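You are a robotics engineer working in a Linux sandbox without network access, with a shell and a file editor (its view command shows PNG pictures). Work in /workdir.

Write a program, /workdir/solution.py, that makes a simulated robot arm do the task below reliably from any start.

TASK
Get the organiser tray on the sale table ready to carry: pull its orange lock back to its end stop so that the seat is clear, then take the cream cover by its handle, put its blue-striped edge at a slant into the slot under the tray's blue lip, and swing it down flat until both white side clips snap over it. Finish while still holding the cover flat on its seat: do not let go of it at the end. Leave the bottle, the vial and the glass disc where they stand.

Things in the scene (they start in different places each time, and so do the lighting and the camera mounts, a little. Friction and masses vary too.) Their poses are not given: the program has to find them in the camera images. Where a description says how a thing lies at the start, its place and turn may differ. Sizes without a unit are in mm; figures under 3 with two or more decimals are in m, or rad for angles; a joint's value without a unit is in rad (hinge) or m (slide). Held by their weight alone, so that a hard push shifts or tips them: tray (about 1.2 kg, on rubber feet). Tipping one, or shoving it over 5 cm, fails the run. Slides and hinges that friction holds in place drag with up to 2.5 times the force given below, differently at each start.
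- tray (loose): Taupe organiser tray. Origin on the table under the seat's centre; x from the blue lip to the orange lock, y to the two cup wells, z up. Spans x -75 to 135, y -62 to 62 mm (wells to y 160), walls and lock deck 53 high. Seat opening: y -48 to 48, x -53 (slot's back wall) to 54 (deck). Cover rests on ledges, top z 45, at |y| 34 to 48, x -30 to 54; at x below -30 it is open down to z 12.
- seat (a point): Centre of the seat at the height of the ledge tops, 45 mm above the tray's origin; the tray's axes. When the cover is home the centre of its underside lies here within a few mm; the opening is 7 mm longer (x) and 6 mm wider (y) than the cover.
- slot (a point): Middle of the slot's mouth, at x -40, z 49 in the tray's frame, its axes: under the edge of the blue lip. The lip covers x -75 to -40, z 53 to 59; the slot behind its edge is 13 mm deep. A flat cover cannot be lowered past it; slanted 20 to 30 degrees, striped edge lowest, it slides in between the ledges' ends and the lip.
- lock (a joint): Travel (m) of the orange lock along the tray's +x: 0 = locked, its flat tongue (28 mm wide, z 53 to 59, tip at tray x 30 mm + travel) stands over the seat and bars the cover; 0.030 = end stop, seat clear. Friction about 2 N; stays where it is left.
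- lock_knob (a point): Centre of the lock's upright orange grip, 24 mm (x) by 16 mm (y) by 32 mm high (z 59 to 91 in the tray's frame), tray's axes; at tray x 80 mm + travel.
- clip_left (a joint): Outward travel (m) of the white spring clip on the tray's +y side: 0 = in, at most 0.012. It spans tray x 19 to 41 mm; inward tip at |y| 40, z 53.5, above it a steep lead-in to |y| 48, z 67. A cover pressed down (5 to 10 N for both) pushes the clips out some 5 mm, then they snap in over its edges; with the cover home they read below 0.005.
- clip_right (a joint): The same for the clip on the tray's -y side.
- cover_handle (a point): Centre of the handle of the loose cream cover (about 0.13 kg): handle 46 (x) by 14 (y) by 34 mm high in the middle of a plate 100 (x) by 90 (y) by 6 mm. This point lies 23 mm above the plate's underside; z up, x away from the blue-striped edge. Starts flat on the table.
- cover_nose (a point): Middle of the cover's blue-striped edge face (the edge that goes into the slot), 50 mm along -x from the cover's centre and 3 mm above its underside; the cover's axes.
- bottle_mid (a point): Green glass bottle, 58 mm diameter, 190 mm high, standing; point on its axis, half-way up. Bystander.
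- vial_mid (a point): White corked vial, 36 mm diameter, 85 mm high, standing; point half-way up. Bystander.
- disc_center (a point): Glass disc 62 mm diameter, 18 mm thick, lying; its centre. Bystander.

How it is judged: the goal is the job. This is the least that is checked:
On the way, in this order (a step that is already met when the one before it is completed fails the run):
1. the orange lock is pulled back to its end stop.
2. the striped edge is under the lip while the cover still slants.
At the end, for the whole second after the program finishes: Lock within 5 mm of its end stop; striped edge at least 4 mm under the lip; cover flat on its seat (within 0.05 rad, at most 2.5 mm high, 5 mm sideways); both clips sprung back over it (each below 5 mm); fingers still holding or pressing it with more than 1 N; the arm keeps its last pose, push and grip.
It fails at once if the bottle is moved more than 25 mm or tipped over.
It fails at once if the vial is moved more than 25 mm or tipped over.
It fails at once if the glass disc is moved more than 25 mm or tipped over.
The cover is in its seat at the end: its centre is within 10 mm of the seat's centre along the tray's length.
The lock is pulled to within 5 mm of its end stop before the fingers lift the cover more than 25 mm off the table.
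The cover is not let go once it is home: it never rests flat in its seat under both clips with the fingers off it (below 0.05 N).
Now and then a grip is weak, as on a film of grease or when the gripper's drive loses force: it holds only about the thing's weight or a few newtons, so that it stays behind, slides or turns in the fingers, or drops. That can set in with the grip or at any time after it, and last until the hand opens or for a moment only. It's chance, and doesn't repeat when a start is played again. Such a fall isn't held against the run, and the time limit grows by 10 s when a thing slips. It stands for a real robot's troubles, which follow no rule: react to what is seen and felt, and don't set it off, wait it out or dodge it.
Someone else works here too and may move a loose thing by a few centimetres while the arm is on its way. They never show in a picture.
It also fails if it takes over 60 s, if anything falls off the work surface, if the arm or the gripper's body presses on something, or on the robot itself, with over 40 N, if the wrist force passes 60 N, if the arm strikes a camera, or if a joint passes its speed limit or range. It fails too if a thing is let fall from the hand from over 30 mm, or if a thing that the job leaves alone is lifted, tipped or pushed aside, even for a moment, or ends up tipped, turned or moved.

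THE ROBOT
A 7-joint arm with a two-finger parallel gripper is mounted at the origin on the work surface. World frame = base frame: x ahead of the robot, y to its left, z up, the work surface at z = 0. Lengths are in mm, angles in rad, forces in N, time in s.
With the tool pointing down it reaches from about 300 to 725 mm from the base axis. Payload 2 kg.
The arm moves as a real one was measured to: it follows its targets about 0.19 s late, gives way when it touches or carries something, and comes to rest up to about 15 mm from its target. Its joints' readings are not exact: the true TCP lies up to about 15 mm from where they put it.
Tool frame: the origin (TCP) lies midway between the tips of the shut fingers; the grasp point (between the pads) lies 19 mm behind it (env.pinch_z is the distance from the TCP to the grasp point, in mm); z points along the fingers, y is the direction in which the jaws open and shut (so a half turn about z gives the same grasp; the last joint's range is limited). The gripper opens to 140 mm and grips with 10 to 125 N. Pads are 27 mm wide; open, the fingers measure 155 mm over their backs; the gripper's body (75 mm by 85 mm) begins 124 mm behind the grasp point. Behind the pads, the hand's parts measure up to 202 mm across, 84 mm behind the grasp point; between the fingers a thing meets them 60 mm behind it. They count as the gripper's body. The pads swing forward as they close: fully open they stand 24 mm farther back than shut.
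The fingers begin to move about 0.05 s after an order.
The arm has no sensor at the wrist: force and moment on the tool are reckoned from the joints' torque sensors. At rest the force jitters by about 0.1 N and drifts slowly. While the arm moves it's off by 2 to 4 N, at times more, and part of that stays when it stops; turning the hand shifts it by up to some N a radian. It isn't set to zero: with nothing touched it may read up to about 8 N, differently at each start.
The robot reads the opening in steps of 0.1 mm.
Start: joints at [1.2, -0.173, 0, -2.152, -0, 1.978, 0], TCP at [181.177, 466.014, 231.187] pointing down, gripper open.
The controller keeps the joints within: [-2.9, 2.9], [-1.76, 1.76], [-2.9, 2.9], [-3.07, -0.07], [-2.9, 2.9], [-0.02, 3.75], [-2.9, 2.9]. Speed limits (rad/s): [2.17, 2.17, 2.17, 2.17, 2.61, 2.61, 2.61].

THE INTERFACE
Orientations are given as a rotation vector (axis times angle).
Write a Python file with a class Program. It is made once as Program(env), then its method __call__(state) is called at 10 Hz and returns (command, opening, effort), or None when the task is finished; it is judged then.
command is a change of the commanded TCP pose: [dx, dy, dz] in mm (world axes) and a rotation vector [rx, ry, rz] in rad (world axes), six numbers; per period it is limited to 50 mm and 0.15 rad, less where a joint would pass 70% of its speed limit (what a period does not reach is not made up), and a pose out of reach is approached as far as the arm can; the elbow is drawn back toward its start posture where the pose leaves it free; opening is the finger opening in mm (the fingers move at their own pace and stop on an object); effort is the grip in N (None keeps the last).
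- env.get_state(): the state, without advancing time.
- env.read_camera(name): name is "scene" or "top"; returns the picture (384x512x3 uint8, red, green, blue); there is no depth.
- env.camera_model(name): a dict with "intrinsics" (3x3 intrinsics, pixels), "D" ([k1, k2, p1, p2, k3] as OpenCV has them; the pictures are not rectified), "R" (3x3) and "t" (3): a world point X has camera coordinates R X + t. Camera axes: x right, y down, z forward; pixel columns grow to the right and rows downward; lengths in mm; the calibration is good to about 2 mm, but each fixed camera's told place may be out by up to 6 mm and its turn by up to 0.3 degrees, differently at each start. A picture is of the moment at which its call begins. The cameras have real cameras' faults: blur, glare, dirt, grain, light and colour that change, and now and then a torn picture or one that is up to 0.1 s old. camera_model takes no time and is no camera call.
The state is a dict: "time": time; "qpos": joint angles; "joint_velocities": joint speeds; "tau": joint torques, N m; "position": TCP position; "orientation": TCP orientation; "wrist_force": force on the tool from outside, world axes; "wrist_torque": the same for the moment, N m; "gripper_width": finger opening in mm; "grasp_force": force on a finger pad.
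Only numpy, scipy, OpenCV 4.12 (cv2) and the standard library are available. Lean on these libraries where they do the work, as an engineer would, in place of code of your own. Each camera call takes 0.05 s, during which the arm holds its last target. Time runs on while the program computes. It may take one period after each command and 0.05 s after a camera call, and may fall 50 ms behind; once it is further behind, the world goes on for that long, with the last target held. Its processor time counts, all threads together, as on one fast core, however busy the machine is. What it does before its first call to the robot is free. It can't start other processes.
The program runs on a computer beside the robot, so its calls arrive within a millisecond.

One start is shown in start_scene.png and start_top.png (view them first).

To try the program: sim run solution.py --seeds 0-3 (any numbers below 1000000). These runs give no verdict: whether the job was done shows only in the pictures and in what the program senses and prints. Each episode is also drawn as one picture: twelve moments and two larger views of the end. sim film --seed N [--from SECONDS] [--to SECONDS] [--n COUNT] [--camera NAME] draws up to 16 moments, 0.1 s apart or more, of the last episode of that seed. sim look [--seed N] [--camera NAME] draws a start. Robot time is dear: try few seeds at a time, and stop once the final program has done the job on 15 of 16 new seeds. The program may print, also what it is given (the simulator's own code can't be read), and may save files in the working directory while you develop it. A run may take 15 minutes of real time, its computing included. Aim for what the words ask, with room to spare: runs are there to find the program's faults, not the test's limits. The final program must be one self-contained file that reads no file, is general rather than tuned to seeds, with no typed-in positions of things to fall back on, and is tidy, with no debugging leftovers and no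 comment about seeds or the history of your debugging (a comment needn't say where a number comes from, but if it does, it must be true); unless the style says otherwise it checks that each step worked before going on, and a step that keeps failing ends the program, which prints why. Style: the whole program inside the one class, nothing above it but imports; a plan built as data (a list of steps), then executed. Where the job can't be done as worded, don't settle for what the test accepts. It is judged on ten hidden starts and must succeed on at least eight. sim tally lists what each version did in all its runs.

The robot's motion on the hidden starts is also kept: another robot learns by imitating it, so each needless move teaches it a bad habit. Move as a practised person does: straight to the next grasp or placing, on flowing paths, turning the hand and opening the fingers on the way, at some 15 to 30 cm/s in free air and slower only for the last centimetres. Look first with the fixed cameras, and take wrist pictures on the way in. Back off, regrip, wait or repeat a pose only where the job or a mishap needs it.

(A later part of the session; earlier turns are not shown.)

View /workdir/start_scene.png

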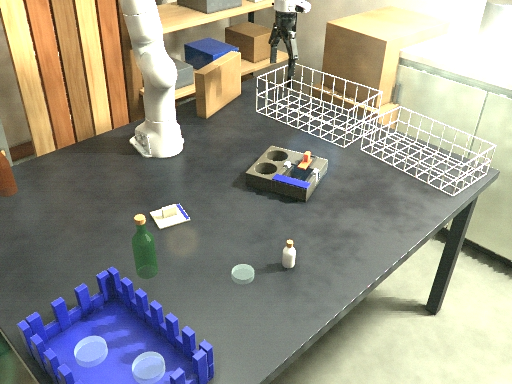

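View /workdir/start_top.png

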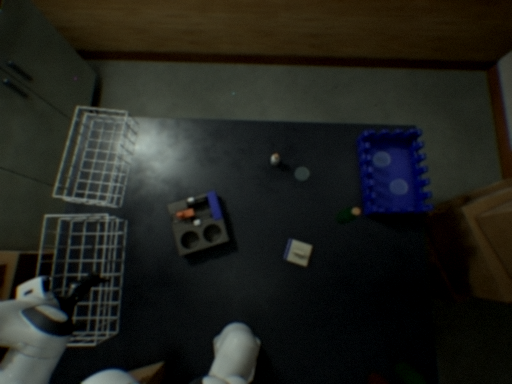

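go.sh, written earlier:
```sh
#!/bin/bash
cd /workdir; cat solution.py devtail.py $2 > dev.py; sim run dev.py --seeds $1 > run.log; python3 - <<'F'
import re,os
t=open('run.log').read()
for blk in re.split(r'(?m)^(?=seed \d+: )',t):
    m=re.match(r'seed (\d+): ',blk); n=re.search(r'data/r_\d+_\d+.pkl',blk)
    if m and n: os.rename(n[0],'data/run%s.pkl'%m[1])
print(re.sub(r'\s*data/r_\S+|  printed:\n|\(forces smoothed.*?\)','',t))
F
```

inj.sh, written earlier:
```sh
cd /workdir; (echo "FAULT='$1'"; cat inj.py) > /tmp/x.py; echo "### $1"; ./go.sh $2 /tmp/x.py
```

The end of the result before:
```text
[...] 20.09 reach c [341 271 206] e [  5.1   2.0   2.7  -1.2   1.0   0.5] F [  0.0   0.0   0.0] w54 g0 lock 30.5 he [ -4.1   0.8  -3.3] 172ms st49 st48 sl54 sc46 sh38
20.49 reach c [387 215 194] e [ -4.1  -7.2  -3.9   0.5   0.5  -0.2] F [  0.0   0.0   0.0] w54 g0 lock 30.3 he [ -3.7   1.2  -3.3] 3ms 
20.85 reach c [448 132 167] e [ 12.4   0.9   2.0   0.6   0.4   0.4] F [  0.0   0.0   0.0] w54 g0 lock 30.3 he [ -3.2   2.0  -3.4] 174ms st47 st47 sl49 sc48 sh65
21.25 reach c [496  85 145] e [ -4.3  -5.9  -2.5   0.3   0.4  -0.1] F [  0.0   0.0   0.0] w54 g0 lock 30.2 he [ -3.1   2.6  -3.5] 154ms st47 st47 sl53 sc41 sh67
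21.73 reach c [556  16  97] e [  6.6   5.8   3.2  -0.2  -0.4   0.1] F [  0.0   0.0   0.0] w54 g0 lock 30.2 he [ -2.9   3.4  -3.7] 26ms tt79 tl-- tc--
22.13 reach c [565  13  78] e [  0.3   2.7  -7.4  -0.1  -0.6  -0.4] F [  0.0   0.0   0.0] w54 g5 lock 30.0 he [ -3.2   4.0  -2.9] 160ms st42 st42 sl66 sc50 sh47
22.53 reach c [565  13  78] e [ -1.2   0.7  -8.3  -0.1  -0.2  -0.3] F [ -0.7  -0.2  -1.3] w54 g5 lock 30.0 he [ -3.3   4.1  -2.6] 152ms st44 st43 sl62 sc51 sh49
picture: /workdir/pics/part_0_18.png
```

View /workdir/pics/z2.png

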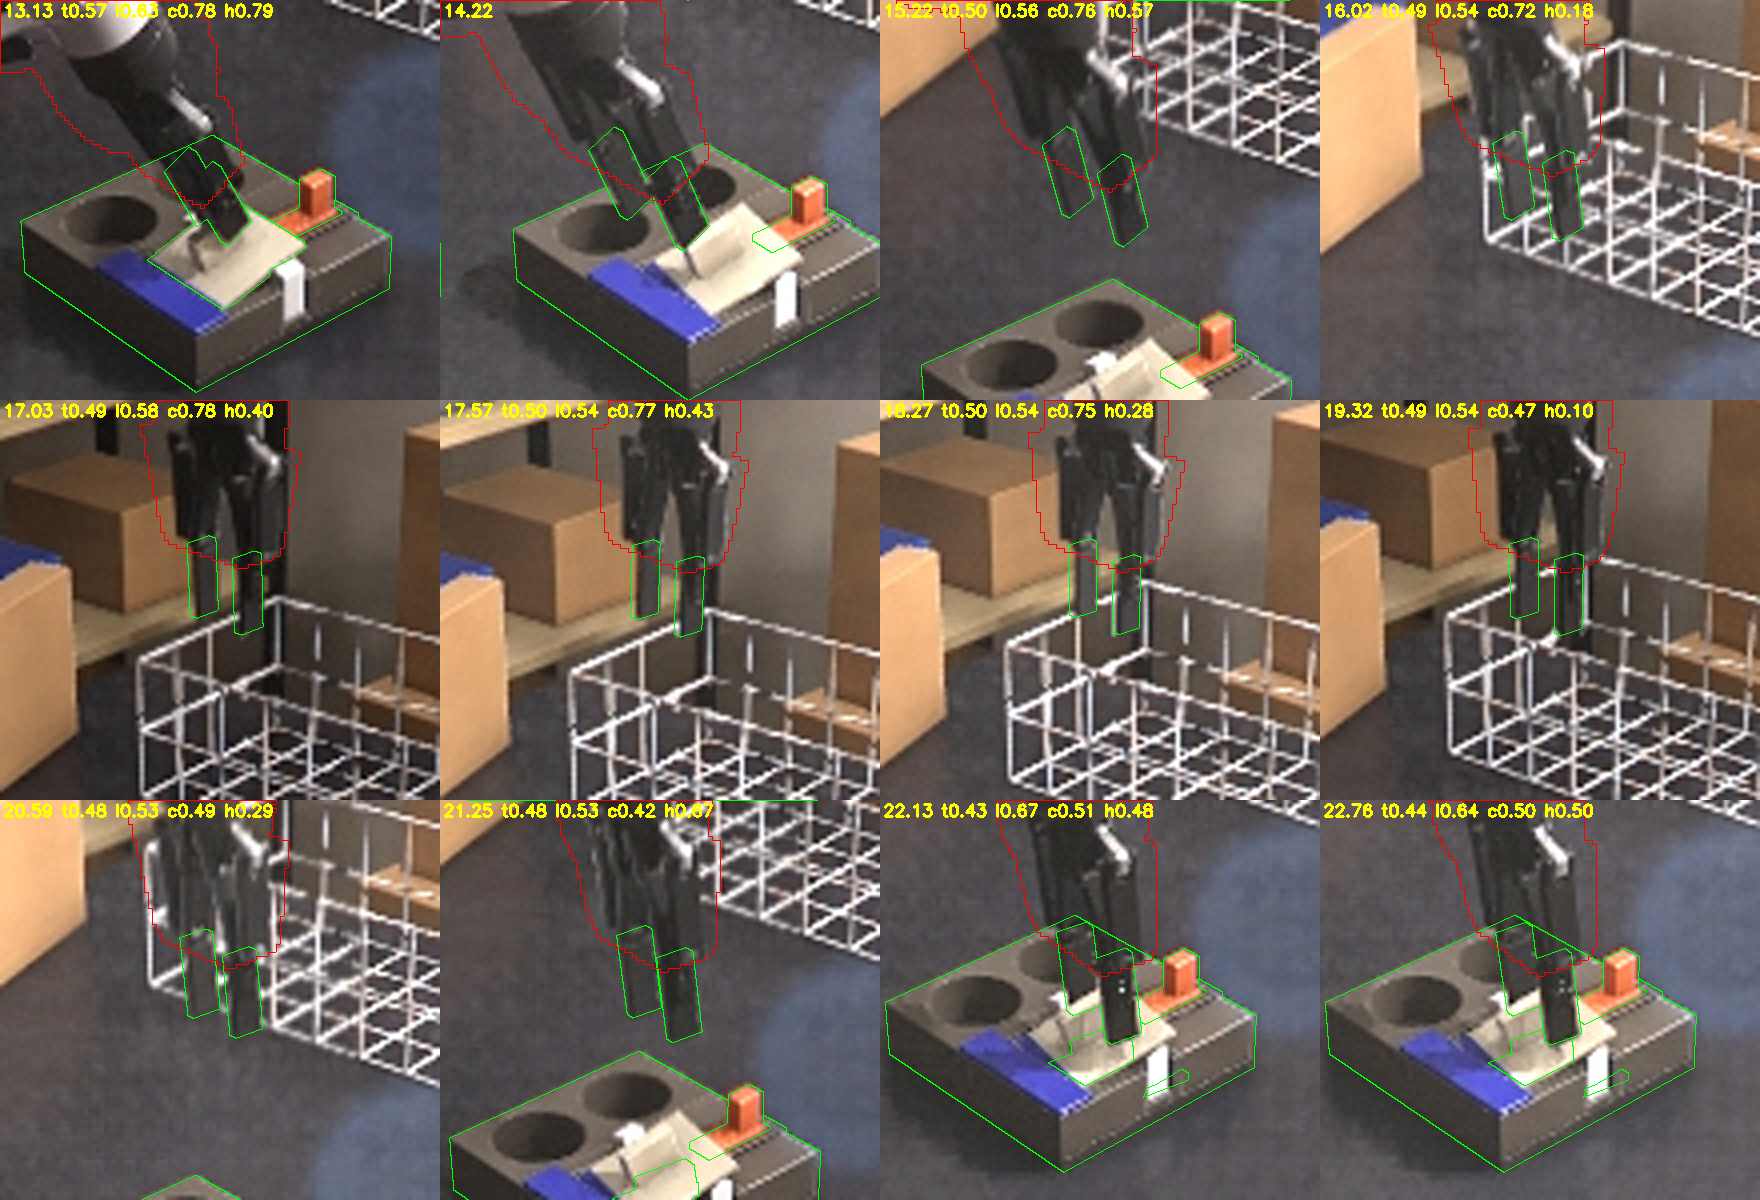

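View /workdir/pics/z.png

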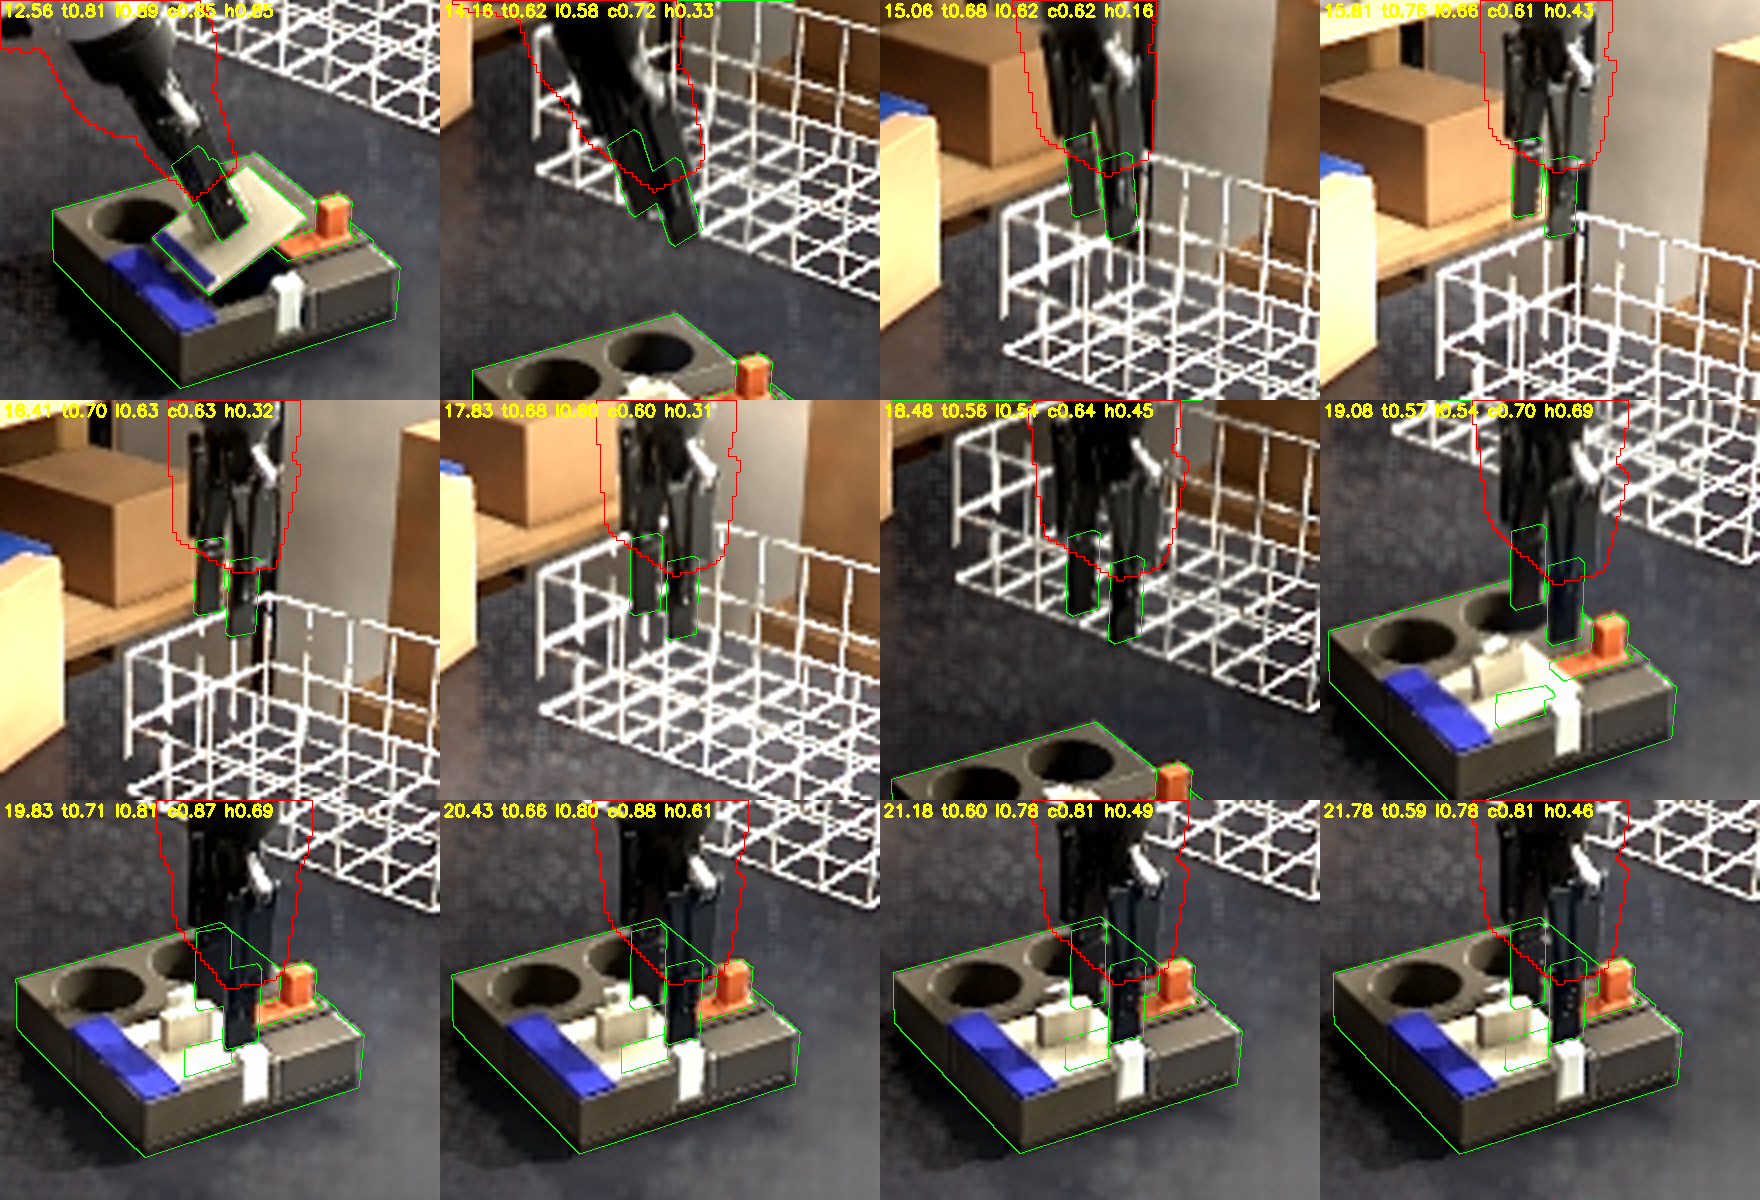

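```bash
cd /workdir && cat -n solution.py | sed -n 1,520p
```

```bash
cd /workdir && cat -n solution.py | sed -n 520,1000p
```

```bash
cd /workdir && cat inj.py inj.sh go.sh devtail.py replay.py over.py; sim tally
```

```text
     1	import cv2
     2	import numpy as np
     3	from scipy import sparse
     4	from scipy.spatial.transform import Rotation
     5	from scipy.special import comb
     6	
     7	
     8	class Program:
     9	    """Pulls the tray's lock back, then hooks the cover under the lip and swings it down.
    10	
    11	    Box models of the tray, lock, cover and finger pads are matched to the fixed cameras' pictures
    12	    all along. One Kalman filter holds their poses with the errors of the cameras and the joints,
    13	    so that the hand is steered relative to the things. Lengths are in mm, angles in rad.
    14	    """
    15	
    16	    # The plan, as (step, method, arguments). A method returns nothing when its check has passed,
    17	    # else (what went wrong, the step or remedy to go on with, or None to give up).
    18	    PLAN = [("find tray", "find", ("tray",)),
    19	            ("find cover", "find", ("cover",)),
    20	            ("reach lock", "reach", ("lock",)),
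    21	            ("grip lock", "grip", ("lock",)),
    22	            ("pull lock", "pull_lock", ()),
    23	            ("reach cover", "reach", ("cover",)),
    24	            ("grip cover", "grip", ("cover",)),
    25	            ("carry cover", "carry_cover", ()),
    26	            ("slide in", "slide_in", ()),
    27	            ("swing down", "swing_down", ())]
    28	    # Remedies for mishaps, as (remedy, method, arguments, the step that follows).
    29	    REMEDIES = [("set cover down", "set_down", (), "reach cover"),
    30	                ("look for cover", "look_for_cover", (), "reach cover"),
    31	                ("back out", "back_out", (), "carry cover"),
    32	                ("grip afresh", "grip_afresh", (), "slide in")]
    33	    TRIES = 4
    34	
    35	    # Grips, as (TCP in the thing's frame, thickness between the pads, force).
    36	    GRIPS = {"lock": ((80, 0, 68), 16, 70), "cover": ((0, 0, 12), 14, 80)}
    37	    OPENING = 54
    38	    LOCK_TRAVEL = 30
    39	    LEDGE_END = (-30, 0, 45)   # the cover slides over this edge and pivots on it
    40	    NOSE = (-50, 0, 3)         # the striped edge, in the cover's frame
    41	    SLANT = 0.47
    42	    DEPTH = 21.5               # the striped edge goes this far past the ledges' ends
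    43	    CRUISE_HEIGHT = 140
    44	    WORK_AREA = ((500, -40), 360)   # middle and half width of the part of the table that is searched
    45	
    46	    SPEED, ACCELERATION, TURN_RATE = 270.0, 500.0, 1.1
    47	    END_SPEED, EASE_IN = 22.0, 2.0
    48	    LAG, STIFFNESS = 0.175, 1.2   # the arm's, s and N/mm
    49	    KI, KP = 2.2, 0.3
    50	
    51	    # The arm's modified Denavit-Hartenberg rows (a, d, alpha), and capsules round its links
    52	    # (joint frame, one end, other end, radius).
    53	    LINKS = [(0, 333, 0), (0, 0, -np.pi / 2), (0, 316, np.pi / 2), (82.5, 0, np.pi / 2),
    54	             (-82.5, 384, -np.pi / 2), (0, 0, np.pi / 2), (88, 0, np.pi / 2)]
    55	    ARM_BULK = [(6, (0, 0, -45), (0, 0, 170), 54), (6, (0, 0, 80), (48, 48, 80), 48),
    56	                (5, (0, 0, 0), (88, 0, 0), 58), (5, (0, 0, -5), (0, 0, -85), 64),
    57	                (4, (0, 85, 0), (0, 60, -170), 58), (4, (0, 25, -170), (0, 0, -280), 76),
    58	                (3, (0, 0, -50), (0, 0, 50), 80), (2, (0, 0, -316), (82, 0, 0), 85)]
    59	    PAD = 9   # thickness of a finger
    60	
    61	    # Boxes as (paint, x0, x1, y0, y1, z0, z1) in each body's own frame; the lock's is the tray's at travel 0.
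    62	    BOXES = {
    63	        "tray": [("taupe", -75, -53, -48, 48, 2, 53), ("taupe", 54, 135, -48, 48, 2, 53),
    64	                 ("taupe", -75, 135, -62, -48, 2, 53), ("taupe", -75, 135, 48, 160, 2, 53),
    65	                 ("hollow", -52.8, 53.8, -47.8, 47.8, 2, 12), ("hollow", 53.7, 53.9, -48, 48, 12, 53),
    66	                 ("hollow", -53, 54, 47.7, 47.9, 12, 53),
    67	                 ("ledge", -30, 54, -48, -34, 12, 45), ("ledge", -30, 54, 34, 48, 12, 45),
    68	                 ("rail", 54, 135, 16, 23, 53, 58), ("rail", 54, 135, -23, -16, 53, 58),
    69	                 ("rail", 126, 135, -16, 16, 53, 58), ("blue", -75, -40, -62, 62, 53, 59),
    70	                 ("white", 19, 41, 41, 60, 53.5, 64), ("white", 19, 41, -60, -41, 53.5, 64),
    71	                 ("white", 19, 41, -63, -60, 26, 61)],
    72	        "lock": [("orange", 30, 95, -14, 14, 53, 59), ("orange", 68, 92, -8, 8, 59, 91)],
    73	        "cover": [("cream", -50, 50, -45, 45, 0, 6), ("stripe", -48.5, -39, -45, 45, 6, 6.3),
    74	                  ("handle", -23, 23, -7, 7, 6, 40)]}
    75	    WELLS = ((-17.5, 110.5, 38), (78.5, 110.5, 38))   # x, y, radius
    76	    OUTLINE = {"tray": ((30, 49, 0), 160, 53), "cover": ((0, 0, 0), 76, 6)}   # middle, radius, top's height
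    77	    PAINT = {"table": (75, 75, 80), "taupe": (115, 108, 95), "rail": (110, 103, 90), "ledge": (80, 76, 68),
    78	             "hollow": (45, 43, 40), "well": (45, 43, 40), "blue": (65, 70, 200), "white": (235, 235, 235),
    79	             "orange": (235, 130, 70), "cream": (225, 220, 195), "handle": (215, 210, 185),
    80	             "stripe": (85, 85, 190), "black": (25, 25, 25)}
    81	
    82	    CAMERAS = ("scene", "top")
    83	    BLUR = {"scene": 0.25, "top": 1.0}   # pixels
    84	    GAMMA = {"scene": 1.2, "top": 1.6}
    85	    SUB = 4                              # rendered samples along a pixel's side
    86	    GOOD_FIT = {"tray": 0.5, "lock": 0.5, "cover": 0.55, "hand": 0.45}
    87	
    88	    # Standard deviations, on six axes (shift, turn) in a body's own frame unless single.
    89	    CAMERA_ERROR = (6, 6, 3, 0, 0, 0)   # near the things, a small turn looks like a shift
    90	    JOINT_ERROR = 0.007
    91	    HAND_DRIFT = (0.4, 0.4, 0.4, 0.001, 0.001, 0.001)   # per 100 mm moved
    92	    PICTURE_AGE = 0.04
    93	    LYING, TUMBLED, NUDGED = (10, 10, 0, 0, 0, 0.1), (8, 8, 8, 0.25, 0.25, 0.15), (2, 2, 4, 0.03, 0.15, 0.03)
    94	    SLID = (7, 0, 10, 0, 0.15, 0)
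    95	    FIT_ERROR = {"tray": (0.6, 0.6, 0.6, 0.01, 0.01, 0.005), "lock": (1.5, 2, 2, 0.02, 0.02, 0.02),
    96	                 "cover": (0.7, 0.7, 0.7, 0.012, 0.012, 0.01), "hand": (2, 2, 2, 0.03, 0.03, 0.05)}
    97	    # How far a body may slip or be pushed between two pictures.
    98	    SLACK = {"tray": (4, 4, 0, 0, 0, 0.03), "lock": (4, 0, 0, 0, 0, 0), "cover": (4, 4, 0, 0, 0, 0.06),
    99	             "held": (4, 0, 6, 0, 0.12, 0), "hand": (0, 0, 0, 0, 0, 0)}
   100	
   101	    def __init__(self, env):
   102	        cv2.setNumThreads(1)
   103	        self.build_models()
   104	        self.tone = {cam: 255 * np.linspace(0, 1, 256, dtype=np.float32)**g for cam, g in self.GAMMA.items()}
   105	        self.env = env
   106	        self.K, self.est = {}, {name: np.eye(4) for name in ("tray", "lock", "cover", "hand")}
   107	        for cam in self.CAMERAS:
   108	            model = env.camera_model(cam)
   109	            self.K[cam] = np.array(model["intrinsics"])
   110	            self.est[cam] = np.linalg.inv(np.vstack([np.c_[model["R"], model["t"]], (0, 0, 0, 1)]))
   111	        self.parent = {"lock": "tray"}
   112	        self.offsets = np.zeros(7)
   113	        self.block = {name: slice(6 * i, 6 * i + 6) for i, name in enumerate(self.est)}
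   114	        self.block["joints"] = slice(36, 43)
   115	        self.cov = np.zeros((43, 43))
   116	        self.loosen("joints", [self.JOINT_ERROR] * 7)
   117	        self.loosen("hand", (1, 1, 1, 0.003, 0.003, 0.003))
   118	        self.loosen("lock", (4, 0, 0, 0, 0, 0))
   119	        for cam in self.CAMERAS:
   120	            self.loosen(cam, self.CAMERA_ERROR)
   121	        self.misses = dict.fromkeys(self.est, 0)
   122	        self.shades = {cam: {} for cam in self.CAMERAS}
   123	        self.looks = 0
   124	        self.step = None
   125	        self.opening, self.effort = self.OPENING, 40
   126	        self.script = None
   127	
   128	    def __call__(self, state):
   129	        if self.script is None:
   130	            self.reading = self.reference = self.commanded = self.pose(state["position"], state["orientation"])
   131	            self.lookout = self.reading[:3, 3]
   132	            self.history = [(state["time"], self.reference)]
   133	            self.bias = self.free_bias = np.zeros(6)
   134	            self.tare = np.array(state["wrist_force"])
   135	            self.script = self.execute()
   136	        self.sense(state)
   137	        self.looked = False
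   138	        return next(self.script, None)
   139	
   140	    def execute(self):
   141	        """Runs the plan."""
   142	        following = [step[0] for step in self.PLAN[1:]] + [None]
   143	        steps = {name: (method, arguments, then) for (name, method, arguments), then in zip(self.PLAN, following)}
   144	        steps.update({name: rest for name, *rest in self.REMEDIES})
   145	        failures = dict.fromkeys(steps, 0)
   146	        self.step = self.PLAN[0][0]
   147	        while self.step:
   148	            method, arguments, then = steps[self.step]
   149	            trouble = yield from getattr(self, method)(*arguments)
   150	            if trouble:
   151	                why, then = trouble
   152	                failures[self.step] += 1
   153	                print(f"{self.state['time']:.1f} s, {self.step}: {why}")
   154	                if then is None or failures[self.step] >= self.TRIES:
   155	                    print(f"Stopped: '{self.step}' cannot be completed.")
   156	                    return
   157	            self.step = then
   158	        print(f"Done after {self.state['time']:.1f} s: the cover is home and held.")
   159	
   160	    # ---------------------------------------------------------------- geometry
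   161	
   162	    @staticmethod
   163	    def pose(xyz=(0, 0, 0), turn=(0, 0, 0)):
   164	        """4x4 pose from a position and a rotation vector."""
   165	        T = np.eye(4)
   166	        T[:3, :3] = cv2.Rodrigues(np.array(turn, float))[0]
   167	        T[:3, 3] = xyz
   168	        return T
   169	
   170	    @staticmethod
   171	    def log(T):
   172	        """Position and rotation vector of a pose, as six numbers."""
   173	        return np.r_[T[:3, 3], Rotation.from_matrix(T[:3, :3]).as_rotvec()]
   174	
   175	    @staticmethod
   176	    def apply(T, points):
   177	        return np.asarray(points, float) @ T[:3, :3].T + T[:3, 3]
   178	
   179	    @staticmethod
   180	    def heading(T):
   181	        return np.arctan2(-T[0, 1], T[1, 1]) if T[2, 2] > 0 else np.arctan2(T[0, 1], -T[1, 1])
   182	
   183	    @staticmethod
   184	    def adjoint(T):
   185	        """Carries a small motion (shift, turn) from T's frame to its parent's."""
   186	        R = T[:3, :3]
   187	        return np.block([[R, np.cross(T[:3, 3], R.T).T], [np.zeros((3, 3)), R]])
   188	
   189	    def pixels(self, cam, T, points):
   190	        """Image positions of points given in the frame T."""
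   191	        p = self.apply(np.linalg.inv(self.est[cam]) @ T, points) @ self.K[cam].T
   192	        return p[..., :2] / p[..., 2:]
   193	
   194	    @staticmethod
   195	    def box_faces(boxes):
   196	        """Faces as (paint, side, corners, outward normal)."""
   197	        faces = []
   198	        for paint, *limits in boxes:
   199	            limits = np.reshape(limits, (3, 2))
   200	            for axis, end in np.ndindex(3, 2):
   201	                corners = np.empty((4, 3))
   202	                corners[:, axis] = limits[axis, end]
   203	                corners[:, axis - 1] = limits[axis - 1, [0, 0, 1, 1]]
   204	                corners[:, axis - 2] = limits[axis - 2, [0, 1, 1, 0]]
   205	                faces.append((paint, 2 * axis + end, corners, np.eye(3)[axis] * (2 * end - 1)))
   206	        return faces
   207	
   208	    def build_models(self):
   209	        self.faces = {name: self.box_faces(boxes) for name, boxes in self.BOXES.items()}
   210	        a = np.linspace(0, 2 * np.pi, 24, endpoint=False)
   211	        for x, y, r in self.WELLS:
   212	            rim = np.c_[x + r * np.cos(a), y + r * np.sin(a), np.full(a.size, 53.2)]
   213	            self.faces["tray"].append(("well", 5, rim, np.array([0, 0, 1.0])))
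   214	
   215	    # ------------------------------------------------------------------ vision
   216	
   217	    def window(self, cam, name, T, margin):
   218	        """Image rectangle (u0, v0, u1, v1) round a body."""
   219	        p = self.pixels(cam, T, np.vstack([f[2] for f in self.faces[name]]))
   220	        lo = np.clip(p.min(0) - margin, 0, (504, 376)).astype(int)
   221	        hi = np.clip(p.max(0) + margin + 1, lo + 8, (512, 384)).astype(int)
   222	        return (*lo, *hi)
   223	
   224	    def render(self, cam, bodies, window):
   225	        """Supersampled patch labels and inverse depth, and each label's (body, paint, side)."""
   226	        u0, v0, u1, v1 = window
   227	        S = self.SUB
   228	        K = np.array([[S, 0, S * (0.5 - u0) - 0.5], [0, S, S * (0.5 - v0) - 0.5], [0, 0, 1]]) @ self.K[cam]
   229	        rays = np.linalg.inv(K)
   230	        size = np.array([u1 - u0, v1 - v0]) * S
   231	        label, near = np.zeros(size[::-1], np.uint8), np.zeros(size[::-1], np.float32)
   232	        us, vs = np.arange(size[0], dtype=np.float32), np.arange(size[1], dtype=np.float32)[:, None]
   233	        patches = {(None, "table", 5): 0}
   234	        view = np.linalg.inv(self.est[cam])
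   235	        for name, T in bodies.items():
   236	            M = view @ T
   237	            eye = -M[:3, :3].T @ M[:3, 3]
   238	            for paint, side, corners, normal in self.faces[name]:
   239	                height = (eye - corners[0]) @ normal
   240	                if height < 20:
   241	                    continue
   242	                p = self.apply(M, corners) @ K.T
   243	                p = p[:, :2] / p[:, 2:]
   244	                a, b = np.maximum(p.min(0), 0).astype(int), np.minimum(p.max(0) + 2, size).astype(int)
   245	                if a[0] >= b[0] or a[1] >= b[1]:
   246	                    continue
   247	                part = np.s_[a[1]:b[1], a[0]:b[0]]
   248	                inside = np.zeros((b - a)[::-1], np.uint8)
   249	                cv2.fillConvexPoly(inside, np.rint((p - a) * 16).astype(np.int32), 1, cv2.LINE_8, 4)
   250	                cu, cv, c0 = (-(M[:3, :3] @ normal) @ rays / height).astype(np.float32)
   251	                depth = cu * us[part[1]] + (cv * vs[part[0]] + c0)
   252	                shown = inside.view(bool) & (depth > near[part])
   253	                np.copyto(near[part], depth, where=shown)
   254	                label[part][shown] = patches.setdefault((name, paint, side), len(patches))
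   255	        return label, near, list(patches), rays
   256	
   257	    def paint(self, cam, bodies, window):
   258	        """A picture of bodies in the shades this camera last saw on them, else in their nominal colours."""
< truncated lines 259-301 >
...uare / (6 * np.median(square) + 4))
   302	        # Each of the body's edges changes a pixel by its colour step times its speed across the image.
   303	        M = np.linalg.inv(self.est[cam]) @ T
   304	        J = 0
   305	        for axis, (dv, du) in enumerate(((0, 1), (1, 0))):
   306	            v, u = np.nonzero(label[dv:, du:] != label[:h * S - dv, :w * S - du])
   307	            a, b = label[v, u], label[v + dv, u + du]
   308	            mine = own[np.where(near[v, u] > near[v + dv, u + du], a, b)]
   309	            v, u, a, b = v[mine], u[mine], a[mine], b[mine]
   310	            inverse = np.maximum(near[v, u], near[v + dv, u + du])[:, None]
   311	            ray = np.c_[u, v, np.ones(len(u))] @ rays.T
   312	            push = (self.K[cam][axis, axis] * inverse * (np.eye(3)[axis] - ray[:, [axis]] * (0, 0, 1))) @ M[:3, :3]
   313	            flow = np.c_[push, np.cross((ray / inverse - M[:3, 3]) @ M[:3, :3], push)]
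   314	            change = ((colours[a] - colours[b])[:, :, None] * flow[:, None]).reshape(-1, 18)
   315	            J = J + sparse.coo_array((np.full(len(u), 1 / S), (cell[v, u], np.arange(len(u)))), (h * w, len(u))) @ change
   316	        J = self.detail(self.smooth(J.astype(np.float32).reshape(h, w, 18), blur), seen).reshape(-1, 18)[used]
   317	        J = ((J - A @ np.linalg.solve(gram, (A * weight).T @ J)) * np.sqrt(weight)).reshape(-1, 6).astype(float)
   318	        noise = 20 * ((weight * square).mean() + 2)   # neighbouring pixels and colours err together
   319	        quality = 1 - (miss**2).sum() / ((y**2).sum() + 1)
   320	        area = share.reshape(-1, n)[used].sum(0)
   321	        shades = {p: colours[i] - colours[0] + self.PAINT["table"] for i, p in enumerate(patches) if own[i] and area[i] > 8}
   322	        return J.T @ J / noise, J.T @ (miss * np.sqrt(weight)).ravel() / noise, quality, shades
   323	
   324	    def features(self, image):
   325	        """Local contrast of brightness, blue and red, squashed so that no single edge dominates."""
   326	        mix = np.array([[.33, .33, .33], [-.6, -.6, 1.2], [1, -1, 0]], np.float32)
   327	        f = self.smooth(cv2.transform(image, mix), 0.8)
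   328	        f = f - self.smooth(f, 4.0)
   329	        return f / np.sqrt(self.smooth((f * f).sum(2), 5.0) + 100)[..., None]
   330	
   331	    def search(self, name, pictures, centre, reach, yaws, floor=0):
   332	        """Best match of a body lying level at the height `floor`, within reach of centre: (pose, score)."""
   333	        middle, half, level = self.OUTLINE[name]
   334	        cell, middle = 4.0, np.array(middle, float)
   335	        scores = 0
   336	        for cam, (picture, seen) in pictures.items():
   337	            def overhead(image, radius, origin=(0, 0), fill=0):
   338	                k = int(radius / cell)
   339	                grid = np.array([[cell, 0, centre[0] - k * cell], [0, cell, centre[1] - k * cell], [0, 0, floor + level], [0, 0, 1]])
   340	                H = np.array([[1, 0, -origin[0]], [0, 1, -origin[1]], [0, 0, 1]]) @ self.K[cam] @ np.linalg.inv(self.est[cam])[:3] @ grid
   341	                return cv2.warpPerspective(image, H, (2 * k + 1, 2 * k + 1), flags=cv2.INTER_LINEAR | cv2.WARP_INVERSE_MAP,
   342	                                           borderMode=cv2.BORDER_REPLICATE)
   343	            field = self.features(overhead(picture, reach + half)) * overhead(seen, reach + half)[..., None]
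   344	            maps = []
   345	            for yaw in yaws:
   346	                T = self.pose((*centre, floor), (0, 0, yaw)) @ self.pose(-middle)
   347	                window = self.window(cam, name, T, 3)
   348	                drawn = self.paint(cam, {name: T, "lock": T @ self.est["lock"]} if name == "tray" else {name: T}, window)
   349	                template = self.features(overhead(drawn, half, window[:2]))
   350	                maps.append(cv2.matchTemplate(field, template, cv2.TM_CCORR) / (template**2).sum())
   351	            scores = scores + np.array(maps)
   352	        k, row, col = np.unravel_index(scores.argmax(), scores.shape)
   353	        xy = np.add(centre, (np.array([col, row]) - scores.shape[1] // 2) * cell)
   354	        return self.pose((*xy, floor), (0, 0, yaws[k])) @ self.pose(-middle), scores.max() / len(pictures)
   355	
   356	    # -------------------------------------------------------------- estimation
   357	
   358	    def arm_frames(self):
   359	        """The seven joints' frames, from their readings."""
   360	        frames, T = [], np.eye(4)
   361	        for (a, d, alpha), q in zip(self.LINKS, self.state["qpos"]):
   362	            T = T @ self.pose((a, 0, 0), (alpha, 0, 0)) @ self.pose((0, 0, d), (0, 0, q))
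   363	            frames.append(T)
   364	        return frames
   365	
   366	    def sense(self, state):
   367	        """Takes in a robot state; the hand's error drifts a little with the way it has come."""
   368	        self.state = state
   369	        reading = self.pose(state["position"], state["orientation"])
   370	        step = self.log(np.linalg.inv(self.reading) @ reading)
   371	        way = np.linalg.norm(step[:3]) + 150 * np.linalg.norm(step[3:])
   372	        self.loosen("hand", np.sqrt(way / 100) * np.array(self.HAND_DRIFT))
   373	        self.reading, self.frames = reading, self.arm_frames()
   374	        self.screws = np.array([self.adjoint(T)[:, 5] for T in self.frames]).T
   375	
   376	    def where(self, name):
   377	        """Best estimate of a body's pose in the world."""
   378	        if name == "hand":
   379	            error = self.screws @ self.offsets
   380	            return self.pose(error[:3], error[3:]) @ self.reading @ self.est["hand"]
   381	        return self.where(self.parent[name]) @ self.est[name] if name in self.parent else self.est[name]
   382	
   383	    def sensitivity(self, name, T):
   384	        """How a body moves, in the frame T, with each of the estimated quantities."""
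   385	        H = self.sensitivity(self.parent[name], T) if name in self.parent else np.zeros((6, len(self.cov)))
   386	        H[:, self.block[name]] = self.adjoint(np.linalg.inv(T) @ self.where(name))
   387	        if name == "hand":
   388	            H[:, self.block["joints"]] = self.adjoint(np.linalg.inv(T)) @ self.screws
   389	        return H
   390	
   391	    def loosen(self, name, sigmas):
   392	        self.cov[self.block[name], self.block[name]] += np.diag(np.square(sigmas))
   393	
   394	    def place(self, name, T, sigmas):
   395	        """Starts a loose body's estimate afresh."""
   396	        self.parent.pop(name, None)
   397	        self.est[name] = T
   398	        self.cov[self.block[name]] = self.cov[:, self.block[name]] = 0
   399	        self.loosen(name, sigmas)
   400	
   401	    def update(self, H, information, evidence, noise):
   402	        """Kalman update, the measurement given as an information matrix and vector."""
   403	        gain = self.cov @ H.T @ np.linalg.inv(np.eye(6) + information @ (H @ self.cov @ H.T + noise))
   404	        change = gain @ evidence
   405	        self.cov = self.cov - gain @ information @ H @ self.cov
   406	        self.cov = (self.cov + self.cov.T) / 2
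   407	        self.offsets += change[self.block["joints"]]
   408	        for name in self.est:
   409	            self.est[name] = self.est[name] @ self.pose(*change[self.block[name]].reshape(2, 3))
   410	
   411	    def constrain(self, name, other, relative, sigmas):
   412	        """Contact shows that a body lies at this pose in another's frame, on the axes with a finite sigma."""
   413	        T = self.where(other) @ relative
   414	        information = np.diag(np.array(sigmas, float)**-2)
   415	        gap = self.log(np.linalg.inv(T) @ self.where(name))
   416	        self.update(self.sensitivity(name, T) - self.sensitivity(other, T), information, -information @ gap, 0)
   417	
   418	    def attach_cover(self):
   419	        """From now on the cover is estimated relative to the hand."""
   420	        T = self.where("cover")
   421	        F = np.eye(len(self.cov))
   422	        F[self.block["cover"]] -= self.sensitivity("hand", T)
   423	        self.cov = F @ self.cov @ F.T
   424	        self.est["cover"] = np.linalg.inv(self.where("hand")) @ T
   425	        self.parent["cover"] = "hand"
   426	
   427	    def shoot(self, cam):
   428	        """A picture, and a mask of the pixels that the arm does not hide."""
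   429	        self.sense(self.env.get_state())
   430	        self.shot_time = self.state["time"]
   431	        picture = self.tone[cam][self.env.read_camera(cam)]
   432	        gap = self.state["gripper_width"] / 2 + self.state["grasp_force"] / 60   # the pads yield
   433	        tip = np.sqrt(100**2 - (gap - 5)**2) - 100   # the pads draw back as they open
   434	        self.faces["hand"] = self.box_faces([("black", -13.5, 13.5, y, y + self.PAD, tip - 70, tip)
   435	                                             for y in (gap, -gap - self.PAD)])
   436	        seen, hand = np.ones(picture.shape[:2], np.uint8), self.where("hand")
   437	        linkage = [(x, s * y, z) for x in (-21, 21) for s in (-1, 1)
   438	                   for y, z in ((gap + 25, tip - 68), (gap + 35, tip - 82), (gap / 2 + 68, -170))]
   439	        cv2.fillConvexPoly(seen, cv2.convexHull(self.pixels(cam, hand, linkage).astype(np.int32)), 0)
   440	        for joint, a, b, radius in self.ARM_BULK:
   441	            T = self.frames[joint]
   442	            ends = self.pixels(cam, T, (a, b)).astype(int)
   443	            depth = self.apply(np.linalg.inv(self.est[cam]) @ T, (a, b))[:, 2].min()
   444	            cv2.line(seen, tuple(ends[0]), tuple(ends[1]), 0, int(2 * radius * self.K[cam][0, 0] / depth))
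   445	        return picture, seen.astype(np.float32)
   446	
   447	    def bodies(self, name, motion, alone=False):
   448	        """Poses of all drawn bodies after a small motion of one of them, alone or with what is joined to it."""
   449	        poses = {n: self.where(n) for n in ("tray", "lock", "cover", "hand")}
   450	        move = poses[name] @ self.pose(motion[:3], motion[3:]) @ np.linalg.inv(poses[name])
   451	        group = {name, *(n for n, p in self.parent.items() if p == name)}
   452	        if self.parent.get(name) == "hand" and not alone:
   453	            group.add("hand")
   454	        return {n: move @ T if n in group else T for n, T in poses.items()}
   455	
   456	    def first_guess(self, cam, view, name, spread):
   457	        """The likely motion that shifts a body's image onto its best match nearby."""
   458	        T = self.where(name)
   459	        middle = np.mean([f[2][0] for f in self.faces[name]], 0)
   460	        flow = np.array([self.pixels(cam, T @ self.pose(d[:3], d[3:]), middle) - self.pixels(cam, T, middle)
   461	                         for d in 1e-3 * np.eye(6)]).T * 1e3
   462	        scatter = flow @ spread @ flow.T + 0.1 * np.eye(2)
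   463	        reach = min(int(3 * np.sqrt(scatter.diagonal().max())), 14)
   464	        u0, v0, u1, v1 = window = self.window(cam, name, T, 5)
   465	        if reach < 3 or min(u0, v0, 512 - u1, 384 - v1) < reach:
   466	            return np.zeros(6)
   467	        template = self.features(self.paint(cam, {name: T}, window)) * view[1][v0:v1, u0:u1, None]
   468	        field = self.features(view[0][v0 - reach:v1 + reach, u0 - reach:u1 + reach])
   469	        score = cv2.matchTemplate(field, template, cv2.TM_CCORR) / ((template**2).sum() + 1)
   470	        shifts = np.dstack(np.meshgrid(*[np.arange(-reach, reach + 1)] * 2))
   471	        score -= 0.01 * (shifts @ np.linalg.inv(scatter) * shifts).sum(2)
   472	        return spread @ flow.T @ np.linalg.solve(scatter, shifts.reshape(-1, 2)[score.argmax()])
   473	
   474	    def fit(self, cam, view, name, spread, motion, alone=False):
   475	        """Gauss-Newton fit of a body to a picture: information matrix and vector, quality, shades and motion."""
   476	        for _ in range(6):
   477	            information, gradient, quality, shades = self.compare(cam, *view, name, self.bodies(name, motion, alone))
   478	            evidence = gradient + information @ motion
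   479	            last, motion = motion, spread @ np.linalg.solve(np.eye(6) + information @ spread, evidence)
   480	            if (motion - last) @ information @ (motion - last) < 6:
   481	                break
   482	        return information, evidence, quality, shades, motion
   483	
   484	    def observe(self, cam, view, name):
   485	        """Corrects the estimates from one body's look in a picture. Returns whether the body was found."""
   486	        T = self.where(name)
   487	        H = self.sensitivity(name, T) - self.sensitivity(cam, T)
   488	        stale = H[:, self.block["joints"]] @ self.state["joint_velocities"] * self.PICTURE_AGE
   489	        noise = np.diag(np.square(self.FIT_ERROR[name])) + np.outer(stale, stale)
   490	        spread = H @ self.cov @ H.T + noise
   491	        held = self.parent.get(name) == "hand"
   492	        # In the seat too little of the cover shows to tell a slip.
   493	        slack = np.array(self.SLACK["held"]) * (not self.hooked()) if held else np.array(self.SLACK[name])
   494	        loose = spread + np.diag(slack**2)
   495	        if name == "hand":   # thin bright wires and glints would drown the dark fingers
   496	            view = cv2.morphologyEx(view[0], cv2.MORPH_OPEN, np.ones((3, 3), np.uint8)), view[1]
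   497	        guess = self.first_guess(cam, view, name, loose)
   498	        information, evidence, quality, shades, _ = self.fit(cam, view, name, loose, guess)
   499	        if quality is None:
   500	            return None
   501	        if quality < self.GOOD_FIT[name]:
   502	            return False
   503	
   504	        def support(prior):
   505	            return evidence @ prior @ np.linalg.solve(np.eye(6) + information @ prior, evidence)
   506	
   507	        if support(loose) - support(spread) > 20:   # it has slipped or been pushed
   508	            self.loosen(name, slack)
   509	        # Apparent size, and the thin pads' tilt, are too easily biased by the light to be believed.
   510	        ray = np.r_[self.apply(np.linalg.inv(T), self.est[cam][:3, 3]), 0, 0, 0]
   511	        noise += 0.05 * np.outer(ray, ray) + np.diag([0, 0, 0, 1, 1, 1]) * (name == "hand")
   512	        self.update(H, information, evidence, noise)
   513	        if name in self.OUTLINE and name not in self.parent and quality > self.GOOD_FIT[name] + 0.12:
   514	            self.shades[cam].update(shades)
   515	        return True
   516	
   517	    def adopt(self, name, T, sigmas, views):
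   518	        """Puts a loose body at a new pose if the pictures bear that out. Returns whether they do."""
   519	        saved = dict(self.est), dict(self.parent), self.cov.copy(), self.offsets.copy()
   520	        self.place(name, T, sigmas)
```

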